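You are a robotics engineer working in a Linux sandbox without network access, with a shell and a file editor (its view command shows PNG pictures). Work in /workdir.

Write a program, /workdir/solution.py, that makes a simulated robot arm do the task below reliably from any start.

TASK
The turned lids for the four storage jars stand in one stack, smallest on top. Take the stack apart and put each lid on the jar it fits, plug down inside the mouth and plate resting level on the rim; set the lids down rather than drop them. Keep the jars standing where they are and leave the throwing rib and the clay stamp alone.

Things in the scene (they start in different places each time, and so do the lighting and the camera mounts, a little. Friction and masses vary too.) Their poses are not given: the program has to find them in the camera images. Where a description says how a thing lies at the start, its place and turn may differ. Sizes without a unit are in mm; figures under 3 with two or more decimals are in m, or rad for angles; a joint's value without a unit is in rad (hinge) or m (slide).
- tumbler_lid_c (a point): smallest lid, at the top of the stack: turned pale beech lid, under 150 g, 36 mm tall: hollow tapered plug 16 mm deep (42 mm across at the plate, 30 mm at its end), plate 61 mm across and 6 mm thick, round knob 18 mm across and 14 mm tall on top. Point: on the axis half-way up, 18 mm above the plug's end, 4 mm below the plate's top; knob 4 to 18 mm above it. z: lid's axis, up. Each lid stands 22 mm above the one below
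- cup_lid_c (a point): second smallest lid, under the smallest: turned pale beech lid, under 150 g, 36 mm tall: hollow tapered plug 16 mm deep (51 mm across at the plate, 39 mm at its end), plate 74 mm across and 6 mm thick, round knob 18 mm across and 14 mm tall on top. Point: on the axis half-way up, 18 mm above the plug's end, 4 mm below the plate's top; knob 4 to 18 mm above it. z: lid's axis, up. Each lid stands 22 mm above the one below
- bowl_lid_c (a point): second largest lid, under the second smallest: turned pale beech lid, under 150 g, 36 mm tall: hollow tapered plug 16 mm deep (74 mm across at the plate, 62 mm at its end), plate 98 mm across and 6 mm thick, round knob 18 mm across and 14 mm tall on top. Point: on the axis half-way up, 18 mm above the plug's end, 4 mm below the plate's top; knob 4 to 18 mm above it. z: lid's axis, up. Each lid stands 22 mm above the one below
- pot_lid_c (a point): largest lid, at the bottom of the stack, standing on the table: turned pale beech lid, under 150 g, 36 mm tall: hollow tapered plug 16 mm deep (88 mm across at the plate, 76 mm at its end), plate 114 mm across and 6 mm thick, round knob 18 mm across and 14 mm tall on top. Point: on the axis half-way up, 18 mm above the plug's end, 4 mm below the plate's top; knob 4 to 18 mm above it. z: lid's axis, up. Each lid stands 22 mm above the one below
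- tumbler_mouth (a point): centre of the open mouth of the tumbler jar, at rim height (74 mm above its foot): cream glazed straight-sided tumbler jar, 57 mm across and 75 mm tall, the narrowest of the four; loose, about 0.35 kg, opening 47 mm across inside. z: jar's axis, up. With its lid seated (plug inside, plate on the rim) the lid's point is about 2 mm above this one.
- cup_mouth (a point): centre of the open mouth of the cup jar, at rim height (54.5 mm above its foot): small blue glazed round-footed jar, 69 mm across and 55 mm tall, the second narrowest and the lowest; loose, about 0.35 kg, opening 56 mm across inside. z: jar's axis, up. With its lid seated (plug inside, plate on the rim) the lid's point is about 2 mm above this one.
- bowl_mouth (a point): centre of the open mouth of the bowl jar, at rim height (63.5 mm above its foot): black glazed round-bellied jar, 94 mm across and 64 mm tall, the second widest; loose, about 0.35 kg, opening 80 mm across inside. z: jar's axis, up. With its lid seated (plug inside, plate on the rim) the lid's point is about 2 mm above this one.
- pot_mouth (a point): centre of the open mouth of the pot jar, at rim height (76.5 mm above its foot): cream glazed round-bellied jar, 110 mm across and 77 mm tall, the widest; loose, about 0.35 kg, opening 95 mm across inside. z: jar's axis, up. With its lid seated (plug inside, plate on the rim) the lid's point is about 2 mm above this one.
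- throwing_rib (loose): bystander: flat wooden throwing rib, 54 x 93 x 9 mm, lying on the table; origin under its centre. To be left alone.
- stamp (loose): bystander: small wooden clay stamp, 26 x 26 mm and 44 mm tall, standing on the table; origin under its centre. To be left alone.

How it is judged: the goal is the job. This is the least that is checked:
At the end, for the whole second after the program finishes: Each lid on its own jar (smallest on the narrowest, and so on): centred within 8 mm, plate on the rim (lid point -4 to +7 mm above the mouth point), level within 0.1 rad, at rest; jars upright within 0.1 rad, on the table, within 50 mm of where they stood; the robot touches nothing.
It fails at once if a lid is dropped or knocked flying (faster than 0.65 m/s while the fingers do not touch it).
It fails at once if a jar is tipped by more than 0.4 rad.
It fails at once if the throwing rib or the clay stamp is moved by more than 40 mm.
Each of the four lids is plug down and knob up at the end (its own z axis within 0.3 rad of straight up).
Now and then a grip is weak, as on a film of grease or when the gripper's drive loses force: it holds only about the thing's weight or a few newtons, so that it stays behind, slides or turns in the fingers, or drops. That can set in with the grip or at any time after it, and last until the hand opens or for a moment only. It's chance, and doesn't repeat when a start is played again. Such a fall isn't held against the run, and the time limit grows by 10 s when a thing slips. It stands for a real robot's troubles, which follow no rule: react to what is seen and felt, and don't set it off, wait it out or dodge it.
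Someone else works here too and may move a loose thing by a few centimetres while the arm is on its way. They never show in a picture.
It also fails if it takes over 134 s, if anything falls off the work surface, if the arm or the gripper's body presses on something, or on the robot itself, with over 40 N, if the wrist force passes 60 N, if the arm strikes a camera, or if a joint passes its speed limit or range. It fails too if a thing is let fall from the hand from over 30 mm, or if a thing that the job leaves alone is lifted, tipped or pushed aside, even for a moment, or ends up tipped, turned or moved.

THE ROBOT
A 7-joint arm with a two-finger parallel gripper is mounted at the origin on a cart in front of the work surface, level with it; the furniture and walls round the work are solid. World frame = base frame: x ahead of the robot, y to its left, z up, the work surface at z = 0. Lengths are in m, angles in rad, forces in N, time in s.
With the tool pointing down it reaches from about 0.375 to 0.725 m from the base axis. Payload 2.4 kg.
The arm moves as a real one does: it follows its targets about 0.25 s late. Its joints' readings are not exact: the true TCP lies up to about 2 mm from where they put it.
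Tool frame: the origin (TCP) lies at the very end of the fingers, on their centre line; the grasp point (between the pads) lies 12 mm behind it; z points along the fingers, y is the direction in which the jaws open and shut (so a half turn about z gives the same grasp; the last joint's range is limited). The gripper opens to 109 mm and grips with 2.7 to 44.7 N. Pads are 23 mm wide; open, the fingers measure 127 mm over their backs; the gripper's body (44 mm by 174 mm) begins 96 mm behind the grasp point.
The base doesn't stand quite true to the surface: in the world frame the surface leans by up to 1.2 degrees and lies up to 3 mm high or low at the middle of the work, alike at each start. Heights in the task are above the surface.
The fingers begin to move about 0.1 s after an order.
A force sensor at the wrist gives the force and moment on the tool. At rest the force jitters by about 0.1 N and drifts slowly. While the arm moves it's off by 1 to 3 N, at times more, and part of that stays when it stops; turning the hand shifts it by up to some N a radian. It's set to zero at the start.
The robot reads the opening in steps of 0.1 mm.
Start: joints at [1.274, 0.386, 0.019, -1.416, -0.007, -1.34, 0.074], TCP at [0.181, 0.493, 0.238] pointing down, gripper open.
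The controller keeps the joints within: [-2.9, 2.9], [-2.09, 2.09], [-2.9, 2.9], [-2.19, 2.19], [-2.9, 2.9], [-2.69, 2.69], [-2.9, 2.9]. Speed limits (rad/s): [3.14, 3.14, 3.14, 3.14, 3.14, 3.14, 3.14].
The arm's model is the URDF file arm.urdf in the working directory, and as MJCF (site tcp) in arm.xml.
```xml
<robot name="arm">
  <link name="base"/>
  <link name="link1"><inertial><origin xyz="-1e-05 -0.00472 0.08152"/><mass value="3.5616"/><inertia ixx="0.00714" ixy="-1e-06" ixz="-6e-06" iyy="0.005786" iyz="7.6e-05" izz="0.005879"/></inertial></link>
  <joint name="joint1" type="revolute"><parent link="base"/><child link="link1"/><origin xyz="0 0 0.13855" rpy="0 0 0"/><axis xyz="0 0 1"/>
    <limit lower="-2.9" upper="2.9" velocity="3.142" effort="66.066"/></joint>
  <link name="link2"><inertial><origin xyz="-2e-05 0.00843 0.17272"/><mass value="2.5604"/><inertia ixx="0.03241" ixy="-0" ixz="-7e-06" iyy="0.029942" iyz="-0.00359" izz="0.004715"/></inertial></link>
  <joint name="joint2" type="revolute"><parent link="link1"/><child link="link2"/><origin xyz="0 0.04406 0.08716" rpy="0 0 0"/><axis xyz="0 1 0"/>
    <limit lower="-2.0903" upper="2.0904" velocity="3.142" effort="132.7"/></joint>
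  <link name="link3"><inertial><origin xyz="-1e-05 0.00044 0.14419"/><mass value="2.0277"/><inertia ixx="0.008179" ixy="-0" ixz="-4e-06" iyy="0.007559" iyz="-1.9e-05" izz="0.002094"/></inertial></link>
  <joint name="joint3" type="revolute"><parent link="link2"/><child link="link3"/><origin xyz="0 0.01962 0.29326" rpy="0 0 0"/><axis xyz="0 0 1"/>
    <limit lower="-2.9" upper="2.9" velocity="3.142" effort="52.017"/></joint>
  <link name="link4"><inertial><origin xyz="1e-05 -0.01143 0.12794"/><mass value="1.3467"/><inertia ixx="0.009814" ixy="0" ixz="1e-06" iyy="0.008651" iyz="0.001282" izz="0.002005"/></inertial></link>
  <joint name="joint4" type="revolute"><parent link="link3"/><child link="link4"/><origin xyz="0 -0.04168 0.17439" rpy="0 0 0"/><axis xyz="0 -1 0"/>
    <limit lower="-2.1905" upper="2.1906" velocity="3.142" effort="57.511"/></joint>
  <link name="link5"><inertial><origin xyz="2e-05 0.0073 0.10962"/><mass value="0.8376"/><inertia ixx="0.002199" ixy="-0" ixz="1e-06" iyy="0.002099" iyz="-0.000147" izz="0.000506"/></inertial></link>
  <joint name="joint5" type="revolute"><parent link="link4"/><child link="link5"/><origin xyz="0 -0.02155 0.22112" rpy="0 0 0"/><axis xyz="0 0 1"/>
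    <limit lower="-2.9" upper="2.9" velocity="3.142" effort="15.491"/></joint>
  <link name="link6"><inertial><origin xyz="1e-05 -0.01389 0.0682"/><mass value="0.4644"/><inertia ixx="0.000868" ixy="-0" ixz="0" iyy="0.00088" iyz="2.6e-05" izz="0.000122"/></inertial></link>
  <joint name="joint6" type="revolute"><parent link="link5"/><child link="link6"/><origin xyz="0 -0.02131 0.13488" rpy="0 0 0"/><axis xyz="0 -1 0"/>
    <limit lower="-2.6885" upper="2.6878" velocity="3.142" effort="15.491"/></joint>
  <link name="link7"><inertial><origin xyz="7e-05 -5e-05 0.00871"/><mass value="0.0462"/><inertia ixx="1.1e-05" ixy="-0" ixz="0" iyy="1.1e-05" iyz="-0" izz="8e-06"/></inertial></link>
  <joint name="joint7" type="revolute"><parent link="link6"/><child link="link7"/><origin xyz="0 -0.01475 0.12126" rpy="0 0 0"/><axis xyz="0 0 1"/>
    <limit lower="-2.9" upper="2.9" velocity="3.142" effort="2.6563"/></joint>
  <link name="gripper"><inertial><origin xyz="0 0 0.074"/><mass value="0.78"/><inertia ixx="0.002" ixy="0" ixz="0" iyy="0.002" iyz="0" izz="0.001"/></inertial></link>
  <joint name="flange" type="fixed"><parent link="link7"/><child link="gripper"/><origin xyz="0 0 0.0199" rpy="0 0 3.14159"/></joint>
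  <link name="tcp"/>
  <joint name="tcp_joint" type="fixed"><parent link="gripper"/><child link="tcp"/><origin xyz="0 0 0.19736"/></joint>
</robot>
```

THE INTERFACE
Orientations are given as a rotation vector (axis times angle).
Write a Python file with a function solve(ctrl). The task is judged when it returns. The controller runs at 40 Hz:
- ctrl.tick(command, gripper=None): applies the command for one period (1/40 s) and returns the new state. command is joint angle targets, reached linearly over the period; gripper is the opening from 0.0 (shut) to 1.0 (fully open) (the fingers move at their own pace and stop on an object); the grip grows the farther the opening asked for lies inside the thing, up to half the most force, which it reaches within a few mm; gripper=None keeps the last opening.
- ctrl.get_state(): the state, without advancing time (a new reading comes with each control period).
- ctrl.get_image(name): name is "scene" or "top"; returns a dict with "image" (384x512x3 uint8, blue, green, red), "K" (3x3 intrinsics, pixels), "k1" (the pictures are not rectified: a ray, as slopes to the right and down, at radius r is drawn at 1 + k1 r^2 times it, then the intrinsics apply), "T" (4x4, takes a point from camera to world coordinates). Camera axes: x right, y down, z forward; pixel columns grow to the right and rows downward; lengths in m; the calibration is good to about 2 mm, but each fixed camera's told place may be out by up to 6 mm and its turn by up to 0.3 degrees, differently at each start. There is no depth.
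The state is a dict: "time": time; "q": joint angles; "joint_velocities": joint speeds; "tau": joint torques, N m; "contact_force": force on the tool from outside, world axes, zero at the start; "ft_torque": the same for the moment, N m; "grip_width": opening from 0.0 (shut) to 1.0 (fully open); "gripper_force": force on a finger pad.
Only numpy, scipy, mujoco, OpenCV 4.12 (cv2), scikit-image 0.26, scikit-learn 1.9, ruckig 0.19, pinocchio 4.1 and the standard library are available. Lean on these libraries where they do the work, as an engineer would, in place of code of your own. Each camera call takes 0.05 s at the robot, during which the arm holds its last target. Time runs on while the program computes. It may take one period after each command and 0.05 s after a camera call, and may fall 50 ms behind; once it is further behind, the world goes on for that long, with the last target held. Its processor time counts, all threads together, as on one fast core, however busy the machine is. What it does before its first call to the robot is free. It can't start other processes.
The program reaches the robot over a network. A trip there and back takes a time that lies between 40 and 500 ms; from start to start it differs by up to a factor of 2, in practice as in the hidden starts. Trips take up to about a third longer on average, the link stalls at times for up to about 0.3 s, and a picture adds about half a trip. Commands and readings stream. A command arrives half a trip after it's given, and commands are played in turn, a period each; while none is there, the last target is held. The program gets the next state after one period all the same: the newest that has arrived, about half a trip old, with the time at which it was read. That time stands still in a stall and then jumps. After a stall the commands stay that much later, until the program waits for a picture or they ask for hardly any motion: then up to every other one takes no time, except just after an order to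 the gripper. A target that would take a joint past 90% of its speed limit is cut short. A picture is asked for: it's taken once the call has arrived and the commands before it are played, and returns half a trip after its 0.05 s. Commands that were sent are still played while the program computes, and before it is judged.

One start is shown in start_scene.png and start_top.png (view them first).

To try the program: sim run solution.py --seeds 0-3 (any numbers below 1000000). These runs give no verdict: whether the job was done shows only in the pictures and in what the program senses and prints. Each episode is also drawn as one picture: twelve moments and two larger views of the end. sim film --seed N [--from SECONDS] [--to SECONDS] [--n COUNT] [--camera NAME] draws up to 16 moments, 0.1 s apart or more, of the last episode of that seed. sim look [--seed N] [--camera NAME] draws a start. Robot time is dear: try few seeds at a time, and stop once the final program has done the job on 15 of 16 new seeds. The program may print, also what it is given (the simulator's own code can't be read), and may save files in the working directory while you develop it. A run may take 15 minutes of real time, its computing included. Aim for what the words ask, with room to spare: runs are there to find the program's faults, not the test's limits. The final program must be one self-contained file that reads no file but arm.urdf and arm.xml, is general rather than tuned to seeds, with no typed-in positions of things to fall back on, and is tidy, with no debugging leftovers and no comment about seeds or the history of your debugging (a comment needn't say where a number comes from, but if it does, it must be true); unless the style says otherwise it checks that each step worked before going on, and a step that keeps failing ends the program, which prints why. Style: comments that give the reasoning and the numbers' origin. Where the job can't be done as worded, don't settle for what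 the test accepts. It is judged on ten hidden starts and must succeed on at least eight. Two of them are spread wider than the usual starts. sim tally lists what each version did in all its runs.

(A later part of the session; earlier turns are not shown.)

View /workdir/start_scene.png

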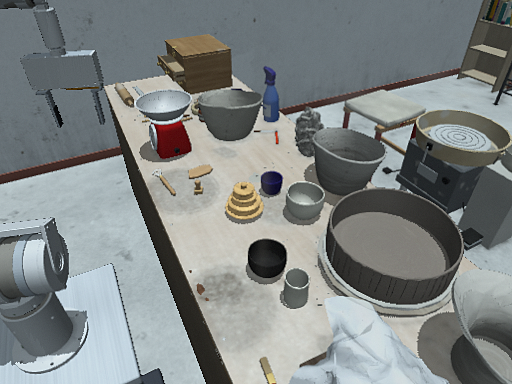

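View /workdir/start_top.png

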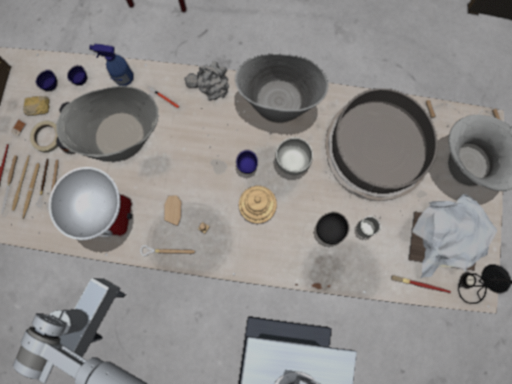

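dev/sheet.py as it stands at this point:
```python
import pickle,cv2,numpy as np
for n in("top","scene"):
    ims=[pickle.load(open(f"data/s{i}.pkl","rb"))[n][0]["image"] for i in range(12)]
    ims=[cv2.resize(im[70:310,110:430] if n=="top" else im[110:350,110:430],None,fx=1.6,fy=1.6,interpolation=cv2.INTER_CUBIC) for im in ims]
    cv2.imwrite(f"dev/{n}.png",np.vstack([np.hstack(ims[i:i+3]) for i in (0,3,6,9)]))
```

```bash
cd /workdir; cat > solution.py <<'E'
"""Take a stack of four lids apart and seat each lid on its jar.

Plan: find the jars and the stack by matching drawings of their shapes to both
cameras, then for each lid grip the knob, carry it over its jar, lower it until
the rim is felt, let go, and look whether it sits. The cameras' told poses are
off by more than a plug's clearance, so they are corrected on the way from what
both cameras see, from the lid in the hand and from every touch.

Units are m, rad, N and s. "The task" below means the task's description.
"""
from dataclasses import dataclass, field, replace
from itertools import product

import cv2
import mujoco
import numpy as np
from ruckig import InputParameter, Ruckig, Trajectory
from scipy.interpolate import CubicSpline
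from scipy.ndimage import map_coordinates, maximum_filter
from scipy.optimize import least_squares, minimize
from scipy.spatial.transform import Rotation

cv2.setNumThreads(1)  # processor time of all threads is charged to the clock

MM = 1e-3
UP = np.array([0.0, 0.0, 1.0])
PERIOD = 1 / 40


class StepFailed(Exception):
    """A step did not work; a fresh look and another try may still do."""


class GiveUp(Exception):
    """The job cannot be finished."""


def unit(v):
    return v / np.linalg.norm(v)


def tilt_of(axis):
    return float(np.arccos(np.clip(axis[2], -1, 1)))


def grid(*half_widths, step):
    """Offsets (N x 3) filling a box round zero."""
    ticks = [step * np.arange(-round(h / step), round(h / step) + 1) for h in half_widths]
    return np.stack(np.meshgrid(*ticks), -1).reshape(-1, 3)


# ---------------------------------------------------------------- the things

@dataclass(frozen=True, eq=False)
class Shape:
    """A turned shape: (radius, height) corners, outside up and inside down."""
    profile: np.ndarray
    colour: tuple  # blue, green, red as multiples of the table's colour

    @property
    def radius(self):
        return self.profile[:, 0].max()


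# Colours are rough readings from the camera pictures.
WOOD, CREAM = (0.62, 0.90, 1.08), (1.15, 1.15, 1.08)
BLUE, BLACK = (0.75, 0.26, 0.28), (0.29, 0.27, 0.26)

# From the task. Heights on a lid are relative to its point.
LID_POINT = 18 * MM  # above the plug's end; the knob's top is as far above it
PLATE_TOP = 4 * MM
LID_PITCH = 22 * MM  # from lid to lid in the stack
SEATED = 2 * MM  # lid point above the mouth point
RIM = {"tumbler": 74 * MM, "cup": 54.5 * MM, "bowl": 63.5 * MM, "pot": 76.5 * MM}


def lid_shape(end, neck, plate):
    """From the task's diameters in mm; the plug's 3 mm wall is a guess."""
    end, neck, plate = end / 2, neck / 2, plate / 2
    corners = [(0, 16), (end - 3, 16), (end - 3, 0), (end, 0), (neck, 16),
               (plate, 16), (plate, 22), (9, 22), (9, 36), (0, 36)]
    return Shape(np.array(corners) * MM - (0, LID_POINT), WOOD)


def jar_shape(name, colour, corners):
    return Shape(np.array(corners) * MM - (0, RIM[name]), colour)


LIDS = {"tumbler": lid_shape(30, 42, 61), "cup": lid_shape(39, 51, 74),
        "bowl": lid_shape(62, 74, 98), "pot": lid_shape(76, 88, 114)}  # top of the stack first

# Widths and heights follow the task; the curves between were fitted to pictures.
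JARS = {
    "cup": jar_shape("cup", BLUE, [
        (20, 0), (30, 14), (33.5, 33), (34.3, 53.5), (32.5, 55), (30.5, 55),
        (28.5, 53.5), (28.5, 33), (25, 15), (15, 8), (0, 8)]),
    "bowl": jar_shape("bowl", BLACK, [
        (27, 0), (42.5, 16), (47, 38), (45.2, 62), (44.7, 64), (43.3, 64),
        (43, 62), (41, 38), (36, 17), (21, 8), (0, 8)]),
    "pot": jar_shape("pot", CREAM, [
        (32, 0), (51, 19), (55, 46), (53.4, 76), (52, 77), (51, 77),
        (49.6, 76), (49.5, 46), (45, 20), (26, 10), (0, 10)]),
    "tumbler": jar_shape("tumbler", CREAM, [
        (27, 0), (28.5, 6), (28, 72.5), (27.5, 75), (25.7, 75),
        (25.2, 72.5), (23.5, 45), (23.5, 8), (0, 8)]),
}  # the most distinct first, so that the others need not be told from them


@dataclass(eq=False)
class Body:
    """A shape at a place."""
    shape: Shape
    pos: np.ndarray
    axis: np.ndarray = field(default_factory=UP.copy)

    def frame(self):
        x = unit(np.cross((0.0, 1.0, 1e-6), self.axis))
        return np.column_stack([x, np.cross(self.axis, x), self.axis])

    def cloud(self):
        """Points whose hull is the body's hull."""
        turn = np.linspace(0, 2 * np.pi, 16, endpoint=False)
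        r, z = self.shape.profile.T
        local = np.stack([np.outer(r, np.cos(turn)), np.outer(r, np.sin(turn)),
                          np.outer(z, np.ones_like(turn))], -1)
        return local.reshape(-1, 3) @ self.frame().T + self.pos

    def moved(self, offset):
        return replace(self, pos=self.pos + offset)

    def cast(self, origin, rays):
        """Indices of the rays that hit, their depths, and the normals' upward parts."""
        frame, profile = self.frame(), self.shape.profile
        origin, rays = (origin - self.pos) @ frame, rays @ frame
        # Each ray restarts next to the body, where single precision is enough.
        skipped = -(rays @ origin) / (rays * rays).sum(1)
        starts = origin + rays * skipped[:, None]
        near = np.flatnonzero((starts * starts).sum(1) < (profile * profile).sum(1).max())
        px, py, pz = np.array(starts[near].T, np.float32, order="C")
        dx, dy, dz = np.array(rays[near].T, np.float32, order="C")
        dd, pd, pp = dx * dx + dy * dy, px * dx + py * dy, px * px + py * py
        depth = np.full(len(near), np.inf, np.float32)
        piece = np.zeros(len(near), int)
        corners = profile.astype(np.float32)
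        with np.errstate(all="ignore"):  # a miss gives NaN, which compares false
            for i, ((r0, z0), (r1, z1)) in enumerate(zip(corners, corners[1:])):
                if z0 == z1:  # flat ring
                    t = (z0 - pz) / dz
                    rr = pp + t * (2 * pd + t * dd)
                    hit = (rr - r0 * r0) * (rr - r1 * r1) <= 0
                else:  # cone: of the two roots take the one that faces the ray
                    slope = (r1 - r0) / (z1 - z0)
                    m, n = r0 + slope * (pz - z0), slope * dz
                    a, b = dd - n * n, pd - m * n
                    t = (-b - np.sign(z1 - z0) * np.sqrt(b * b - a * (pp - m * m))) / a
                    hit = (pz + t * dz - z0) * (pz + t * dz - z1) <= 0
                hit &= t < depth
                depth[hit], piece[hit] = t[hit], i
        hit = np.isfinite(depth)
        index, depth, piece = near[hit], depth[hit], piece[hit]
        x, y, z = (starts[index] + rays[index] * depth[:, None]).T
        r = np.hypot(x, y) + 1e-9

        # Corners under 60 degrees stand for a smooth curve: blend across them.
        lengths = np.linalg.norm(np.diff(profile, axis=0), axis=1)
        tangent = np.diff(profile, axis=0) / lengths[:, None]
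        smooth = ((tangent[1:] * tangent[:-1]).sum(1) > 0.5)[:, None]
        mean = (tangent[1:] + tangent[:-1]) / 2
        first = np.vstack([tangent[:1], np.where(smooth, mean, tangent[1:])])
        last = np.vstack([np.where(smooth, mean, tangent[:-1]), tangent[-1:]])
        along = (np.hypot(r - profile[piece, 0], z - profile[piece, 1]) / lengths[piece])[:, None]
        dr, dh = (first[piece] * (1 - along) + last[piece] * along).T
        normal = np.column_stack([x / r * dh, y / r * dh, -dr]) / np.hypot(dr, dh)[:, None]
        return index, skipped[index] + depth, normal @ frame[2]


# ------------------------------------------------------------------ pictures

# Blur of each camera in pixels, fitted to its pictures.
BLUR = {"top": 0.8, "scene": 0.5}
# A match scores 0 to 1. In sample pictures right ones gave 0.6 to 0.9.
GOOD_MATCH = 0.5
ENOUGH_IN_VIEW = 0.3  # share of a thing's edges; less does not fix its place


@dataclass
class Camera:
    K: np.ndarray
    k1: float
    rot: np.ndarray
    centre: np.ndarray

    def project(self, points):
        local = (points - self.centre) @ self.rot
        xy = local[..., :2] / local[..., 2:]
        xy = xy * (1 + self.k1 * (xy * xy).sum(-1, keepdims=True))
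        return xy * np.diag(self.K)[:2] + self.K[:2, 2]

    def rays(self, pixels):
        xy = drawn = (pixels - self.K[:2, 2]) / np.diag(self.K)[:2]
        for _ in range(5):
            xy = drawn / (1 + self.k1 * (xy * xy).sum(-1, keepdims=True))
        return np.concatenate([xy, np.ones_like(xy[..., :1])], -1) @ self.rot.T

    def at_height(self, pixel, z):
        ray = self.rays(pixel)
        return self.centre + ray * (z - self.centre[2]) / ray[2]


def warmth(image):
    """Red over blue, nearly the same in shade: 0 on the table, about 0.7 on wood."""
    return 1.6 * (image[..., 2] - image[..., 0]) / (image.mean(2) + 0.15)


def edges(image):
    """Gradients of brightness and warmth, levelled so that faint edges count too."""
    channels = cv2.GaussianBlur(np.dstack([np.log(image.mean(2) + 0.05), warmth(image)]), (0, 0), 0.6)
    slope = np.dstack([cv2.Sobel(channels, cv2.CV_32F, 1, 0, scale=1 / 8),
                       cv2.Sobel(channels, cv2.CV_32F, 0, 1, scale=1 / 8)])
    return slope / np.sqrt((slope * slope).sum(2, keepdims=True) + 0.12 ** 2)


def crop(image, low, high):
    """A window of the image, zero where it lies outside."""
    out = np.zeros((*(high - low)[::-1], *image.shape[2:]), image.dtype)
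    a, b = np.maximum(low, 0), np.minimum(high, image.shape[1::-1])
    if (b > a).all():
        out[a[1] - low[1]:b[1] - low[1], a[0] - low[0]:b[0] - low[0]] = image[a[1]:b[1], a[0]:b[0]]
    return out


def grown(mask, pixels):
    return cv2.dilate(mask.astype(np.float32), np.ones((2 * pixels + 1,) * 2))


class View:
    """One picture, with the arm masked out, and shape matching in it."""

    def __init__(self, name, image, camera, arm_hulls):
        self.name, self.camera, self.size = name, camera, image.shape[:2]
        self.clear = 1 - grown(self.silhouettes(arm_hulls), 1)
        # Most of the reach's middle is bare table; dividing by it cancels the light's colour.
        u, v = np.rint(camera.project(grid(0.12, 0.25, 0, step=0.02) + (0.52, 0, 0))).astype(int).T
        u, v = u.clip(0, self.size[1] - 1), v.clip(0, self.size[0] - 1)
        self.image = (image / np.median(image[v, u][self.clear[v, u] > 0], 0)).astype(np.float32)
        self.edges = edges(self.image) * self.clear[..., None]

    def silhouettes(self, hulls):
        mask = np.zeros(self.size, np.uint8)
        for points in hulls:
            # Far outside the picture the lens formula folds back; drop such points.
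            local = (points - self.camera.centre) @ self.camera.rot
            points = points[np.hypot(local[:, 0], local[:, 1]) < 1.3 * local[:, 2]]
            if len(points) > 2:
                outline = cv2.convexHull(np.rint(self.camera.project(points)).astype(np.int32))
                cv2.fillConvexPoly(mask, outline, 1)
        return mask

    def box(self, bodies):
        pixels = self.camera.project(np.vstack([body.cloud() for body in bodies]))
        return np.floor(pixels.min(0)).astype(int) - 4, np.ceil(pixels.max(0)).astype(int) + 5

    def draw(self, bodies, others):
        """Draw the bodies among the others: corner, picture, their mask, its hidden part."""
        low, high = self.box(bodies)
        width, height = high - low
        others = [b for b, (lo, hi) in ((b, self.box([b])) for b in others)
                  if (lo < high - 6).all() and (hi > low + 6).all()]
        u, v = np.meshgrid(low[0] - 0.25 + np.arange(2 * width) / 2,  # four rays a pixel
                           low[1] - 0.25 + np.arange(2 * height) / 2)
        rays = self.camera.rays(np.column_stack([u.ravel(), v.ravel()]))
        depth = np.full(len(rays), np.inf)
        layers = np.zeros((len(rays), 5), np.float32)
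        layers[:, :3] = 1
        everything = [*bodies, *others]
        plates = [b for b in everything if b.shape.colour == WOOD]
        for body in everything:
            index, t, light = body.cast(self.camera.centre, rays)
            front = t < depth[index]
            index, t, light = index[front], t[front], light[front].clip(0, 1)
            # Light from straight above, so plates shade what is under them
            # (the strengths were fitted to pictures of the stack).
            points = self.camera.centre + rays[index] * t[:, None]
            for plate in plates:
                offset = points - plate.pos
                inside = plate.shape.radius - np.hypot(offset[:, 0], offset[:, 1])
                under = offset @ plate.axis * np.sign(plate.axis[2]) < -4.5 * MM
                light = light * (1 - 0.75 * under * np.clip(0.5 + inside / (4 * MM), 0, 1))
            depth[index] = t
            layers[index, :3] = np.outer(0.48 + 0.52 * light, body.shape.colour)
            if body in bodies:
                layers[index, 3] = 1
            else:
                layers[index, 4] = layers[index, 3]
        layers = layers.reshape(height, 2, width, 2, 5).mean((1, 3))
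        picture = cv2.GaussianBlur(layers[..., :3], (0, 0), BLUR[self.name])
        return low, picture, layers[..., 3] > 0.2, layers[..., 4] > 0.2

    def scores(self, bodies, others, reach):
        """For each pixel shift up to reach: the edges' correlation and the share in view."""
        low, picture, own, hidden = self.draw(bodies, others)
        region = grown(own & ~hidden, 2) * (1 - hidden).astype(np.float32)
        template = edges(picture) * region[..., None]
        energy = (template * template).sum(2)
        low, high = low - reach, low + own.shape[::-1] + reach
        window = crop(self.edges, low, high)
        common = cv2.matchTemplate(window, template, cv2.TM_CCORR)
        found = cv2.matchTemplate((window * window).sum(2), region, cv2.TM_CCORR)
        expected = cv2.matchTemplate(crop(self.clear, low, high), energy, cv2.TM_CCORR)
        uncovered = np.sqrt(1 - hidden.sum() / own.sum())  # edges go as the root of the area
        return common / np.sqrt((expected + 1) * (found + 1)), uncovered * expected / (energy.sum() + 1e-6)

    def match(self, bodies, others, reach):
        """Best pixel for the first body's point, with its score and share in view."""
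        score, share = self.scores(bodies, others, reach + 1)
        row, col = np.add(np.unravel_index(score[1:-1, 1:-1].argmax(), (2 * reach + 1,) * 2), 1)
        shift = [index - reach - 1 + np.clip(0.5 * (a - c) / min(a - 2 * b + c, -1e-6), -1, 1)
                 for index, (a, b, c) in ((col, score[row, col - 1:col + 2]),  # a parabola's peak
                                          (row, score[row - 1:row + 2, col]))]
        return self.camera.project(bodies[0].pos) + shift, score[row, col], share[row, col]


def search(views, bodies, others, offsets, slack=0):
    """The offset that suits all views best, and its score; slack pixels allow for poor calibration."""
    total = weight = 0
    for view in views:
        shifts = view.camera.project(bodies[0].pos + offsets) - view.camera.project(bodies[0].pos)
        reach = int(np.abs(shifts).max()) + 1 + slack
        score, share = view.scores(bodies, others, reach)
        where = (shifts + reach).T[::-1]
        share = map_coordinates(share, where, order=1)
        total = total + share * map_coordinates(maximum_filter(score, 2 * slack + 1), where, order=1)
        weight = weight + share
    joint = total / np.maximum(weight, 0.5)  # a sliver in view matches anything
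    return offsets[joint.argmax()], float(joint.max())


def measure(views, bodies, others, reach=2):
    """The first body's pixel in each view that shows the bodies well."""
    pixels = {}
    for view in views:
        pixel, _, share = view.match(bodies, others, reach)
        if share > ENOUGH_IN_VIEW:
            # Drawn again on the spot, the peak is free of interpolation error.
            offset = view.camera.at_height(pixel, bodies[0].pos[2]) - bodies[0].pos
            pixel, score, _ = view.match([body.moved(offset) for body in bodies], others, 1)
            if score > GOOD_MATCH:
                pixels[view.name] = pixel
    return pixels


# --------------------------------------------------------------- calibration

@dataclass
class Sighting:
    """Pixels of one point, and what is known of it beforehand."""
    pixels: dict
    prior: np.ndarray
    sureness: np.ndarray  # takes an offset from the prior to standard deviations
    resting: bool  # if so, the prior's z counts from the table's surface

    @classmethod
    def on_table(cls, pixels, xy, height):
        return cls(pixels, np.array([*xy, height]), np.diag([1.0, 1.0, 1 / (0.5 * MM)]), True)


class Calibration:
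    """Errors of both cameras' poses and the table's plane, by bundle adjustment."""

    # Standard deviations, about half the task's bounds: per camera 6 mm and
    # 0.3 degrees; for the table 3 mm and 1.2 degrees.
    SPREAD = np.array(([3 * MM] * 3 + [0.0026] * 3) * 2 + [2 * MM, 0.012, 0.012])
    PIXEL_NOISE = 0.35
    TOUCH_NOISE = 1 * MM  # half the task's bound on the TCP's error
    MIDDLE = np.array([0.55, 0.0])  # of the arm's reach

    def __init__(self, shots):
        self.told = {name: Camera(s["K"], s["k1"], s["T"][:3, :3], s["T"][:3, 3])
                     for name, s in shots.items()}
        self.errors = np.zeros(len(self.SPREAD))
        self.sightings, self.touches = [], []

    def cameras(self, errors=None):
        poses = (self.errors if errors is None else errors)[:12].reshape(2, 2, 3)
        return {name: replace(told, centre=told.centre + shift, rot=cv2.Rodrigues(turn)[0] @ told.rot)
                for (name, told), (shift, turn) in zip(self.told.items(), poses)}

    def surface(self, points, errors=None):
        plane = (self.errors if errors is None else errors)[12:]
        return plane[0] + (points[..., :2] - self.MIDDLE) @ plane[1:]

    def normal(self):
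        return unit(np.array([*-self.errors[13:], 1.0]))

    def misfit(self, sightings, points, errors):
        offsets = points - [s.prior for s in sightings]
        offsets[:, 2] -= self.surface(points, errors) * [s.resting for s in sightings]
        parts = [np.einsum("nij,nj->ni", [s.sureness for s in sightings], offsets)]
        for name, camera in self.cameras(errors).items():
            seen = [i for i, s in enumerate(sightings) if name in s.pixels]
            if seen:
                pixels = [sightings[i].pixels[name] for i in seen]
                parts.append((camera.project(points[seen]) - pixels) / self.PIXEL_NOISE)
        return np.concatenate(parts).ravel() if len(parts) == 1 else np.concatenate([p.ravel() for p in parts])

    def locate(self, sighting):
        return least_squares(lambda p: self.misfit([sighting], p[None], self.errors),
                             sighting.prior, method="lm").x

    def adjust(self):
        count = len(self.SPREAD)
        touches = np.reshape(self.touches, (-1, 3))

        def residuals(x):
            errors, points = x[:count] * self.SPREAD, x[count:].reshape(-1, 3) * MM
            return np.concatenate([x[:count], self.misfit(self.sightings, points, errors),
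                                   (touches[:, 2] - self.surface(touches, errors)) / self.TOUCH_NOISE])

        start = np.concatenate([self.errors / self.SPREAD, *(self.locate(s) / MM for s in self.sightings)])
        fit = least_squares(residuals, start, loss="soft_l1", f_scale=2.0, ftol=1e-4, max_nfev=30)
        self.errors = fit.x[:count] * self.SPREAD


# ------------------------------------------------------------------- the arm

OPENING = 109 * MM  # from the task, as are the hand's sizes in Arm.hulls
# Leaves 10 mm each side of the knob, and the tips still land on the smallest plate.
JAWS_OPEN = 38 * MM
JAWS_EMPTY = 6 * MM  # a third of the knob: nothing is between them
TOUCH_FORCE = 2.5  # above the sensor's noise in slow motion, under what tips a jar (about 5 N)
BUMP_FORCE = 15.0  # far above its noise in fast motion, far under the task's 40 N


def hand_rotation(jaws, axis=UP):
    """Tool frame that points against axis, its jaws as near to the given line as may be."""
    x = unit(np.cross(axis, jaws))
    return np.column_stack([x, np.cross(x, axis), -axis])


class Arm:
    """Straight-line motion of the tool, watched by the force sensor."""

    # Joint 3 stays as it starts: that keeps the elbow up and leaves six joints for six freedoms.
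    FREE = [0, 1, 3, 4, 5, 6]
    # Half the task's speed limit; slow enough for the lid to hang steady.
    JOINT_SPEED, SPEED, ACCELERATION, JERK = 1.6, 0.45, 1.2, 8.0

    def __init__(self, ctrl):
        self.model = mujoco.MjModel.from_xml_path("arm.xml")
        self.data = mujoco.MjData(self.model)
        self.ctrl, self.state = ctrl, ctrl.get_state()
        self.q = np.array(self.state["q"])  # q, pos and rot are the target, not the reading
        self.pos, self.rot = self.forward(self.q)

    def forward(self, q):
        self.data.qpos[:] = q
        mujoco.mj_kinematics(self.model, self.data)
        return self.data.site_xpos[0].copy(), self.data.site_xmat[0].reshape(3, 3).copy()

    def inverse(self, q, pos, rot):
        q, jacobian = q.copy(), np.zeros((6, 7))
        for _ in range(20):
            at, turned = self.forward(q)
            error = np.concatenate([pos - at, Rotation.from_matrix(rot @ turned.T).as_rotvec()])
            if np.abs(error).max() < 2e-5:
                if (np.abs(q) < self.model.jnt_range[:, 1] - 0.015).all():
                    return q
                break
            mujoco.mj_comPos(self.model, self.data)
            mujoco.mj_jacSite(self.model, self.data, jacobian[:3], jacobian[3:], 0)
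            q[self.FREE] += np.linalg.lstsq(jacobian[:, self.FREE], error, rcond=1e-3)[0].clip(-0.3, 0.3)
        raise StepFailed(f"the arm cannot reach {pos.round(3)}")

    def pose(self):
        return self.forward(self.state["q"])

    def width(self):
        return self.state["grip_width"] * OPENING

    def hulls(self):
        """Convex point sets that cover the arm; the links' thickness is judged from pictures."""
        pos, rot = self.pose()
        half = self.width() / 2
        boxes = [((-23, 23), (-88, 88), (-108, -190))]  # the body, in mm; then the fingers
        boxes += [((-11.5, 11.5), (side * half / MM, side * (half / MM + 10)), (0, -108)) for side in (-1, 1)]
        hulls = [np.array(list(product(*box))) * MM @ rot.T + pos for box in boxes]
        ball = np.array([unit(np.array(d)) for d in product((-1, 0, 1), repeat=3) if any(d)])
        joints = self.data.xpos[2:].copy()
        radii = (0.09, 0.10, 0.08, 0.06, 0.06, 0.04)
        return hulls + [np.vstack([a + r * ball, b + r * ball]) for a, b, r in zip(joints, joints[1:], radii)]

    def tick(self, opening=None):
        self.state = self.ctrl.tick(self.q, None if opening is None else opening / OPENING)

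    def force(self):
        return np.array(self.state["contact_force"])

    def aim(self, pos):
        self.q, self.pos = self.inverse(self.q, pos, self.rot), pos

    def move(self, pos, rot=None):
        """Send a straight move. The arm follows a little later; settle() waits for it."""
        rot = self.rot if rot is None else rot
        turn = Rotation.from_matrix(rot @ self.rot.T).as_rotvec()
        knots, path = np.linspace(0, 1, 21), [self.q]
        for s in knots[1:]:
            path.append(self.inverse(path[-1], self.pos + s * (pos - self.pos),
                                     Rotation.from_rotvec(s * turn).as_matrix() @ self.rot))
        spline = CubicSpline(knots, path)
        # Count the fastest joint's travel as a length, so one set of limits holds both.
        length = max(np.linalg.norm(pos - self.pos), 1e-4,
                     np.abs(spline(knots, 1)).max() * self.SPEED / self.JOINT_SPEED)
        order, timing = InputParameter(1), Trajectory(1)
        order.current_position, order.target_position = [0.0], [length]
        order.max_velocity, order.max_acceleration = [self.SPEED], [self.ACCELERATION]
        order.max_jerk = [self.JERK]
        Ruckig(1).calculate(order, timing)

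        before, sent = self.force(), [self.q]
        for t in np.arange(PERIOD, timing.duration + PERIOD, PERIOD):
            self.q = spline(timing.at_time(min(t, timing.duration))[0][0] / length)
            sent.append(self.q)
            self.tick()
            if np.linalg.norm(self.force()) > max(BUMP_FORCE, np.linalg.norm(before) + 5):
                self.back_out(sent)
        self.pos, self.rot = pos, rot

    def back_out(self, sent):
        """After a bump, go back along the path from where the arm really is."""
        here = int(np.abs(np.array(sent) - self.state["q"]).sum(1).argmin())
        for q in np.repeat(sent[max(here - 6, 0):here + 1][::-1], 2, axis=0):
            self.q = q
            self.tick()
        self.pos, self.rot = self.forward(self.q)
        self.settle()
        raise StepFailed("the hand bumped into something")

    def settle(self, within=0.6 * MM):
        calm = 0
        for _ in range(60):  # 1.5 s, six times the arm's lag
            self.tick()
            pos, rot = self.pose()
            off = np.linalg.norm(pos - self.pos) + 0.03 * np.linalg.norm(rot - self.rot)
            calm = calm + 1 if off < within else 0
            if calm == 3:
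                return

    def set_jaws(self, opening):
        """Order an opening and wait until the fingers have stopped; gives the width."""
        self.tick(opening)
        ordered, readings = self.state["time"], []
        while self.state["time"] < ordered + 2.0:
            self.tick()
            readings.append((self.state["time"], self.width()))
            earlier = [w for t, w in readings if t < self.state["time"] - 0.12]
            # 0.4 s covers the link and the fingers' 0.1 s delay.
            if earlier and self.state["time"] > ordered + 0.4 and abs(earlier[-1] - self.width()) < 0.3 * MM:
                break
        return self.width()

    def touch(self, goal, beyond, holding=False):
        """Creep towards goal and up to beyond past it. Gives the TCP at first contact, or None."""
        direction = unit(goal - self.pos)
        rest = []
        for _ in range(4):
            self.tick()
            rest.append(self.force())
        rest, stale, pressed, waited = np.mean(rest, 0), 0, [], 0
        while waited < 20:  # half a second for the arm to catch up at the end
            left = (goal - self.pos) @ direction
            if left < -beyond:
                waited += stale == 0
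            elif stale < 3:  # no further while the link stalls and nothing can be felt
                # The arm gives about 3.5 N/mm and runs on for 0.3 s: about 1 N for each mm/s.
                self.aim(self.pos + direction * PERIOD * (20 * MM if left > 3 * MM else 8 * MM))
            read_at = self.state["time"]
            self.tick()
            stale = stale + 1 if self.state["time"] == read_at else 0
            if holding and self.width() < JAWS_EMPTY:
                return None
            if not stale:
                pushed = (rest - self.force()) @ direction > TOUCH_FORCE
                pressed = pressed + [self.pose()[0]] if pushed else []
            if len(pressed) == 2:  # one reading alone may be noise
                self.aim(self.pos + direction * ((pressed[0] - self.pos) @ direction - 2 * MM))
                return pressed[0]
        return None


# ------------------------------------------------------------------- the job

# Arm drawn in and high: it hides nothing within reach from either camera.
PARK = np.array([0.27, 0.15, 0.25])
# The stack is 102 mm tall and the tallest clutter by the work about 120 mm (from pictures).
TRAVEL_HEIGHT = 135 * MM
SHOVE = 60 * MM  # how far to look for a thing moved by "a few centimetres"
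TRIES = 4


@dataclass(eq=False)
class Column:
    """Things that stand on one another on the table: a jar, a lidded jar or the stack."""
    parts: list  # (shape, height of its point above the surface), topmost first
    sighting: Sighting = None
    foot: np.ndarray = None


class Job:
    def __init__(self, ctrl):
        self.ctrl, self.arm = ctrl, Arm(ctrl)
        self.cal, self.views = None, []
        self.jars = {name: Column([(shape, RIM[name])]) for name, shape in JARS.items()}
        self.stack = Column([(shape, LID_POINT + LID_PITCH * level)
                             for level, shape in enumerate(reversed(LIDS.values()))][::-1])
        self.held = None  # the gripped lid, in the tool frame
        self.turned_for_camera = False

    def say(self, text):
        print(f"{self.arm.state['time']:6.1f} s  {text}")

    # ---- keeping track of things

    def look(self):
        shots = {name: self.ctrl.get_image(name) for name in BLUR}
        self.arm.state = self.ctrl.get_state()
        self.cal = self.cal or Calibration(shots)
        hulls = self.arm.hulls()
        self.views = [View(name, shots[name]["image"], camera, hulls)
                      for name, camera in self.cal.cameras().items()]

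    def columns(self):
        return [c for c in (self.stack, *self.jars.values()) if c.parts and c.foot is not None]

    def bodies(self, column, foot=None):
        foot, normal = column.foot if foot is None else foot, self.cal.normal()
        return [Body(shape, foot + normal * height, normal) for shape, height in column.parts]

    def others(self, column=None):
        """All known bodies but those of one column."""
        standing = [body for c in self.columns() if c is not column for body in self.bodies(c)]
        return standing + ([self.held_in_world()] if self.held else [])

    def held_in_world(self):
        pos, rot = self.arm.pose()
        return Body(self.held.shape, pos + rot @ self.held.pos, rot @ self.held.axis)

    def foot_from(self, sighting):
        return self.cal.locate(sighting) - self.cal.normal() * sighting.prior[2]

    def sight(self, column, foot, reach=2):
        bodies = self.bodies(column, foot)
        pixels = measure(self.views, bodies, self.others(column), reach)
        return Sighting.on_table(pixels, bodies[0].pos[:2], column.parts[0][1]) if pixels else None

    def recalibrate(self):
        self.cal.adjust()
        for view in self.views:
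            view.camera = self.cal.cameras()[view.name]
        for column in self.columns():
            column.foot = self.foot_from(column.sighting)

    def find(self, name, column):
        """Search the whole reach: the top view proposes places and both views judge them."""
        top, places = self.views[0], []
        for foot in grid(0.12, 0.48, 0, step=0.12) + (0.53, 0, 0):
            if np.linalg.norm(foot) < 0.8:
                bodies = self.bodies(column, foot)
                pixel, score, _ = top.match(bodies, [], 24)  # 24 pixels: over half the 120 mm step
                places.append((score, top.camera.at_height(pixel, bodies[0].pos[2]) * (1, 1, 0)))
        taken, judged = [c.foot for c in self.columns() if c is not column], []
        for _, foot in sorted(places, key=lambda place: -place[0]):
            if len(judged) < 3 and all(np.linalg.norm(foot - other) > 50 * MM for other in taken):
                taken.append(foot)
                # Told poses may disagree by some 6 pixels.
                judged.append((search(self.views, self.bodies(column, foot), self.others(column),
                                      np.zeros((1, 3)), slack=6)[1], foot))
        foot = max(judged, key=lambda place: place[0])[1]
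        sighting = self.sight(column, foot, reach=8)
        if sighting is None:
            raise GiveUp(f"the {name} is not to be seen within reach")
        column.sighting, column.foot = sighting, self.foot_from(sighting)

    def find_all(self):
        self.look()
        self.find("stack", self.stack)
        for name, jar in self.jars.items():
            self.find(f"{name} jar", jar)
        # With rough calibration and all neighbours known, measure once more.
        for _ in range(2):
            self.cal.sightings = [c.sighting for c in self.columns()]
            self.recalibrate()
            for column in self.columns():
                column.sighting = self.sight(column, column.foot, reach=3) or column.sighting

    def follow(self, column, tolerance=0.0):
        """Update a column that has shifted by more than tolerance; says whether it has."""
        foot = column.foot
        offset, score = search(self.views, self.bodies(column), self.others(column),
                               grid(SHOVE, SHOVE, 0, step=1.5 * MM))
        # Far from where it was drawn a thing matches less well, so sight() has the last word.
        sighting = self.sight(column, foot + offset) if score > 0.6 * GOOD_MATCH else None
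        if sighting is None or np.linalg.norm(self.foot_from(sighting) - foot) <= tolerance:
            return False
        column.sighting, column.foot = sighting, self.foot_from(sighting)
        return True

    def survey(self):
        """Get out of the cameras' way and update everything."""
        self.rise(TRAVEL_HEIGHT)
        self.arm.move(PARK, hand_rotation(np.array([0.0, 1.0, 0.0])))
        self.arm.settle(within=10 * MM)
        self.look()
        for column in self.columns():
            self.follow(column)

    def fit_lid(self, guess, others):
        """Refine a loose lid's place and lean from both views; gives the lid and its score."""
        frame, offsets = guess.frame(), grid(9 * MM, 9 * MM, 9 * MM, step=1 * MM)

        def leaned(lean):
            lid = replace(guess, axis=unit(frame @ (*lean, 1.0)))
            offset, score = search(self.views, [lid], others, offsets)
            return lid.moved(offset), score

        best = minimize(lambda lean: -leaned(lean)[1], (0, 0), method="Nelder-Mead", options={
            "initial_simplex": [(0.12, 0), (-0.06, 0.1), (-0.06, -0.1)], "xatol": 0.02, "maxfev": 20})
        return leaned(best.x)

    def find_stray(self, name):
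        """Find a lid that may lie anywhere, leaning or even upside down."""
        shape, others, top = LIDS[name], self.others(), self.views[0]
        # Suspects: patches of wood colour that no known lid explains, and the top of the stack.
        known = grown(top.silhouettes([b.cloud() for b in others if b.shape.colour == WOOD]), 1)
        wood = (warmth(top.image) > 0.3) & (known == 0)
        _, _, stats, centres = cv2.connectedComponentsWithStats(wood.astype(np.uint8))
        places = [top.camera.at_height(centre, 60 * MM)
                  for centre, area in zip(centres[1:], stats[1:, cv2.CC_STAT_AREA])
                  if area > 80]  # pixels: a fifth of the smallest plate
        places = [p for p in places if 0.3 < np.hypot(*p[:2]) < 0.8 and p[0] > 0.3]
        if self.stack.parts:
            places.append(self.bodies(self.stack)[0].pos + LID_PITCH * UP)

        def tried(pos, axis, others, reach):
            lid = Body(shape, pos, axis)
            offset, score = search(self.views, [lid], others, grid(*reach, step=2.5 * MM))
            return lid.moved(offset), score

        def best(fits, count):
            return sorted(fits, key=lambda fit: -fit[1])[:count]

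        axes = [np.array([np.sin(tilt) * np.cos(turn), np.sin(tilt) * np.sin(turn), np.cos(tilt)])
                for tilt, count in ((0, 1), (0.35, 6), (0.75, 8), (np.pi - 0.35, 6), (np.pi, 1))
                for turn in np.linspace(0, 2 * np.pi, count, endpoint=False)]
        rough = best([tried(p, UP, [], (35 * MM, 35 * MM, 45 * MM)) for p in places], 2)
        leaning = best([tried(lid.pos, axis, [], (15 * MM, 15 * MM, 25 * MM))
                        for lid, _ in rough for axis in axes], 5)
        starts = best([tried(lid.pos, lid.axis, others, (8 * MM,) * 3) for lid, _ in leaning + rough], 2)
        fits = best([self.fit_lid(lid, others) for lid, _ in starts], 1)
        if not fits or fits[0][1] < 0.8 * GOOD_MATCH:
            raise StepFailed(f"the {name} lid is not to be seen")
        lid = fits[0][0]
        self.say(f"the {name} lid lies at {lid.pos.round(3)}, leaning {tilt_of(lid.axis):.2f} rad")
        return lid

    def seat(self, name):
        """Where a lid's point is when it sits on its jar."""
        return self.jars[name].foot + self.cal.normal() * (RIM[name] + SEATED)

    def sits(self, name, lid):
        """A plug caught on the rim lifts the lid's middle by 8 mm or more and is as far off centre."""
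        offset = lid.pos - self.seat(name)
        return np.hypot(*offset[:2]) < 6 * MM and abs(offset[2]) < 4.5 * MM and tilt_of(lid.axis) < 0.15

    def seen_seated(self, name):
        jar = self.jars[name]
        lid, bare = self.bodies(jar)
        lid, score = self.fit_lid(lid, [bare, *self.others(jar)])
        return score > GOOD_MATCH and self.sits(name, lid)

    # ---- handling

    def rise(self, height):
        if self.arm.pos[2] < height:
            self.arm.move(np.array([*self.arm.pos[:2], height]))

    def jaws_at(self, pos, turn=0.6):
        """A jaw line turned from the side camera's line of sight. At the default the hand's body
        leaves the lid in view, and a shift along the pads still shows as a sideways one."""
        sight = pos - self.cal.cameras()["scene"].centre
        heading = np.arctan2(sight[1], sight[0]) + turn
        return np.array([np.cos(heading), np.sin(heading), 0.0])

    def grip(self, lid, from_stack):
        """Take a lid by its knob. The fingertips feel for the plate, so they hold the whole knob."""
        arm, tilt = self.arm, tilt_of(lid.axis)
        if tilt > 1.2:
            raise GiveUp("a lid has fallen knob down, and the program cannot turn it over")
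        jaws, axis = self.jaws_at(lid.pos), self.cal.normal()
        if tilt > 0.12:  # beyond the fit's noise: keep the jaws level and lean the hand with the lid
            axis, jaws = lid.axis, unit(np.cross(UP, lid.axis))
            jaws *= np.sign(jaws @ np.cross(UP, lid.pos))  # the sense that suits the last joint
        arm.tick(JAWS_OPEN)
        for _ in range(TRIES):
            hover = lid.pos + axis * (LID_POINT + 15 * MM)
            if arm.pos[2] > hover[2] + 20 * MM:
                arm.move(np.array([*hover[:2], max(hover[2], TRAVEL_HEIGHT)]), hand_rotation(jaws, axis))
            arm.move(hover)
            arm.settle()
            if not from_stack:
                break
            self.look()
            if not self.follow(self.stack, tolerance=5 * MM):
                break
            self.say("the stack has been moved")
            lid = self.bodies(self.stack)[0]
            self.rise(TRAVEL_HEIGHT)
            arm.move(np.array([*lid.pos[:2], TRAVEL_HEIGHT]))

        plate = lid.pos + axis * PLATE_TOP
        contact = arm.touch(plate, beyond=10 * MM)
        # The knob's top would be met 14 mm early.
        if contact is None or (contact - plate) @ axis > 8 * MM:
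            arm.move(hover)
            raise StepFailed("the fingertips did not land on the plate")
        arm.settle(within=1.5 * MM)
        width = arm.set_jaws(0.0)
        if not 15 * MM < width < 21 * MM:  # the knob is 18 mm across
            arm.set_jaws(JAWS_OPEN)
            arm.move(hover)
            raise StepFailed(f"the jaws shut to {width / MM:.0f} mm, not on the knob")
        gap = (arm.pose()[0] - contact) @ axis
        self.held = Body(lid.shape, np.array([0.0, 0.0, PLATE_TOP + gap]), -UP)
        if from_stack:
            self.cal.touches.append(contact - UP * (self.stack.parts.pop(0)[1] + PLATE_TOP))

    def check_held(self):
        if self.arm.width() < JAWS_EMPTY:
            self.held = None
            raise StepFailed("the lid slipped out of the fingers")

    def carry(self, pos, jaws):
        """Bring the held lid's point to pos, with the lid level."""
        lean = Rotation.align_vectors([-UP], [self.held.axis])[0].as_matrix()
        rot = hand_rotation(jaws, self.cal.normal()) @ lean
        self.arm.move(pos - rot @ self.held.pos, rot)
        self.check_held()

    def inspect_held(self):
        """Look how the lid hangs in the hand, and use it to correct the cameras."""
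        self.arm.settle()
        self.look()
        self.check_held()
        pos, rot = self.arm.pose()
        views, others, lid = self.views[1:], self.others()[:-1], self.held_in_world()
        # The pads fix the lid across the jaws; it can slide along them and turn about their line.
        offsets = grid(12 * MM, 3 * MM, 12 * MM, step=1 * MM) @ rot.T
        fits = []
        for angle in (0, -0.15, 0.15, -0.3, 0.3, -0.5, 0.5):
            turned = replace(lid, axis=Rotation.from_rotvec(angle * rot[:, 1]).apply(lid.axis))
            offset, score = search(views, [turned], others, offsets)
            fits.append((score + 0.04 * (angle == 0), turned.moved(offset)))  # a turn needs clear proof
        seen = max(fits, key=lambda fit: fit[0])[1]
        pixels = measure(views, [seen], others)
        if not pixels:
            return
        as_gripped = Sighting(pixels, lid.pos, rot.T / np.array([[4.0], [0.8], [0.8]]) / MM, False)
        free = replace(as_gripped, sureness=rot.T / np.array([[6.0], [0.8], [6.0]]) / MM)
        slid = abs((self.cal.locate(free) - lid.pos) @ rot[:, 2])
        # Until the cameras are corrected, 4 mm may be their error and not a slip.
        if seen.axis @ lid.axis > 0.999 and (slid < 4 * MM or not self.turned_for_camera):
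            self.cal.sightings.append(as_gripped)
            self.recalibrate()
            point = self.cal.locate(as_gripped)
        else:
            self.say("the lid has shifted in the fingers")
            point = self.cal.locate(free)
        self.held = Body(lid.shape, (point - pos) @ rot * (1, 0, 1), seen.axis @ rot)

    def put_on(self, name):
        arm, jar = self.arm, self.jars[name]
        start = self.held_in_world().pos
        aloft = TRAVEL_HEIGHT + LID_POINT
        arm.move(arm.pos - arm.rot[:, 2] * 18 * MM)  # along the axis, off the knob below
        self.rise(aloft + PLATE_TOP)
        self.check_held()
        start = np.array([*start[:2], aloft])
        if not self.turned_for_camera:
            # Seen with the jaws across the line of sight, the lid shows the camera's sideways error.
            self.carry(start, self.jaws_at(start, turn=1.5))
            self.inspect_held()

        def over_jar(height):
            self.carry(self.seat(name) + self.cal.normal() * height, self.jaws_at(jar.foot))

        hover = 30 * MM  # the plug's end 14 mm above the rim
        for _ in range(TRIES):
            over_jar(aloft - self.seat(name)[2])
            over_jar(hover)
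            self.inspect_held()
            self.turned_for_camera = True
            if self.follow(jar, tolerance=4 * MM):
                self.say(f"the {name} jar has been moved")
                self.rise(aloft + PLATE_TOP)
                continue
            over_jar(hover - 8 * MM)
            arm.settle()
            goal = self.seat(name) - arm.rot @ self.held.pos
            contact = arm.touch(goal, beyond=6 * MM, holding=True)
            self.check_held()
            # A plug that lands on the rim stops 16 mm short.
            if contact is not None and contact[2] - goal[2] < 5 * MM:
                self.cal.touches.append(contact + arm.rot @ self.held.pos - UP * (RIM[name] + SEATED))
                arm.set_jaws(JAWS_OPEN)
                self.held = None
                arm.move(arm.pos - arm.rot[:, 2] * 20 * MM)
                return
            self.say(f"the {name} lid did not go in; stepping back to see the jar")
            self.rise(aloft + PLATE_TOP)
            self.carry(start, self.jaws_at(start))
            self.inspect_held()
            self.follow(jar)
        raise GiveUp(f"the {name} lid would not go on its jar in {TRIES} tries")

    def fit(self, name):
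        """Get one lid on its jar from wherever it is, and see that it sits."""
        jar, shape = self.jars[name], LIDS[name]
        on_jar = (shape, RIM[name] + SEATED)
        for _ in range(TRIES + 1):
            from_stack = bool(self.stack.parts) and self.stack.parts[0][0] is shape
            try:
                if not self.held:
                    lid = self.bodies(self.stack)[0] if from_stack else self.find_stray(name)
                    if self.sits(name, lid):
                        jar.parts.insert(0, on_jar)
                        return
                    self.grip(lid, from_stack)
                self.put_on(name)
                jar.parts.insert(0, on_jar)
                self.survey()
                if self.seen_seated(name):
                    return
                self.say(f"the {name} lid does not look seated")
                jar.parts.remove(on_jar)
            except StepFailed as why:
                self.say(f"{name} lid: {why}")
                if not self.held:
                    self.survey()
        raise GiveUp(f"the {name} lid is still not on its jar after {TRIES + 1} tries")

    def run(self):
        self.find_all()
        self.arm.tick(JAWS_OPEN)
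        self.arm.move(PARK, hand_rotation(np.array([0.0, 1.0, 0.0])))
        for name in LIDS:
            self.fit(name)
            self.say(f"the {name} lid is on its jar")


def solve(ctrl):
    job = Job(ctrl)
    try:
        job.run()
        job.say("done: all four lids are seated")
    except (GiveUp, StepFailed) as why:
        job.say(f"stopped: {why}")
E
cat > dev/off.py <<'E'
import sys,pickle,time; sys.path.insert(0,".")
import solution as S, numpy as np
np.set_printoptions(suppress=True,linewidth=200,precision=2)
class C:
    def __init__(s,d,st=None): s.d=d; s.st=st or dict(time=0,q=np.array([1.274,.386,.019,-1.416,-.007,-1.34,.074]),grip_width=1)
    def get_state(s): return s.st
    def get_image(s,n): return s.d[n][0] if isinstance(s.d[n],list) else s.d[n]
if __name__=="__main__":
  pl=[]
  for i in range(12):
    j=S.Job(C(pickle.load(open(f"data/s{i}.pkl","rb")))); t=time.process_time(); j.find_all(); t=time.process_time()-t
    print(i,"t %.1f"%t,"plane",j.cal.errors[12:]*1e3); pl.append(j.cal.errors[12:]*1e3)
    for n,c in [("stack",j.stack),*j.jars.items()]:
        p=j.cal.locate(c.sighting)
        print("   %-8s"%n,c.foot*1e3,*[(v.name,np.round(v.match(j.bodies(c),j.others(c),2)[1:],2),c.sighting.pixels.get(v.name,np.nan)-v.camera.project(p)) for v in j.views])
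  print(np.mean(pl,0),np.std(pl,0))
E
OMP_NUM_THREADS=1 python3 dev/off.py | sed 's/array//g; s/, dtype=float32//g'
```

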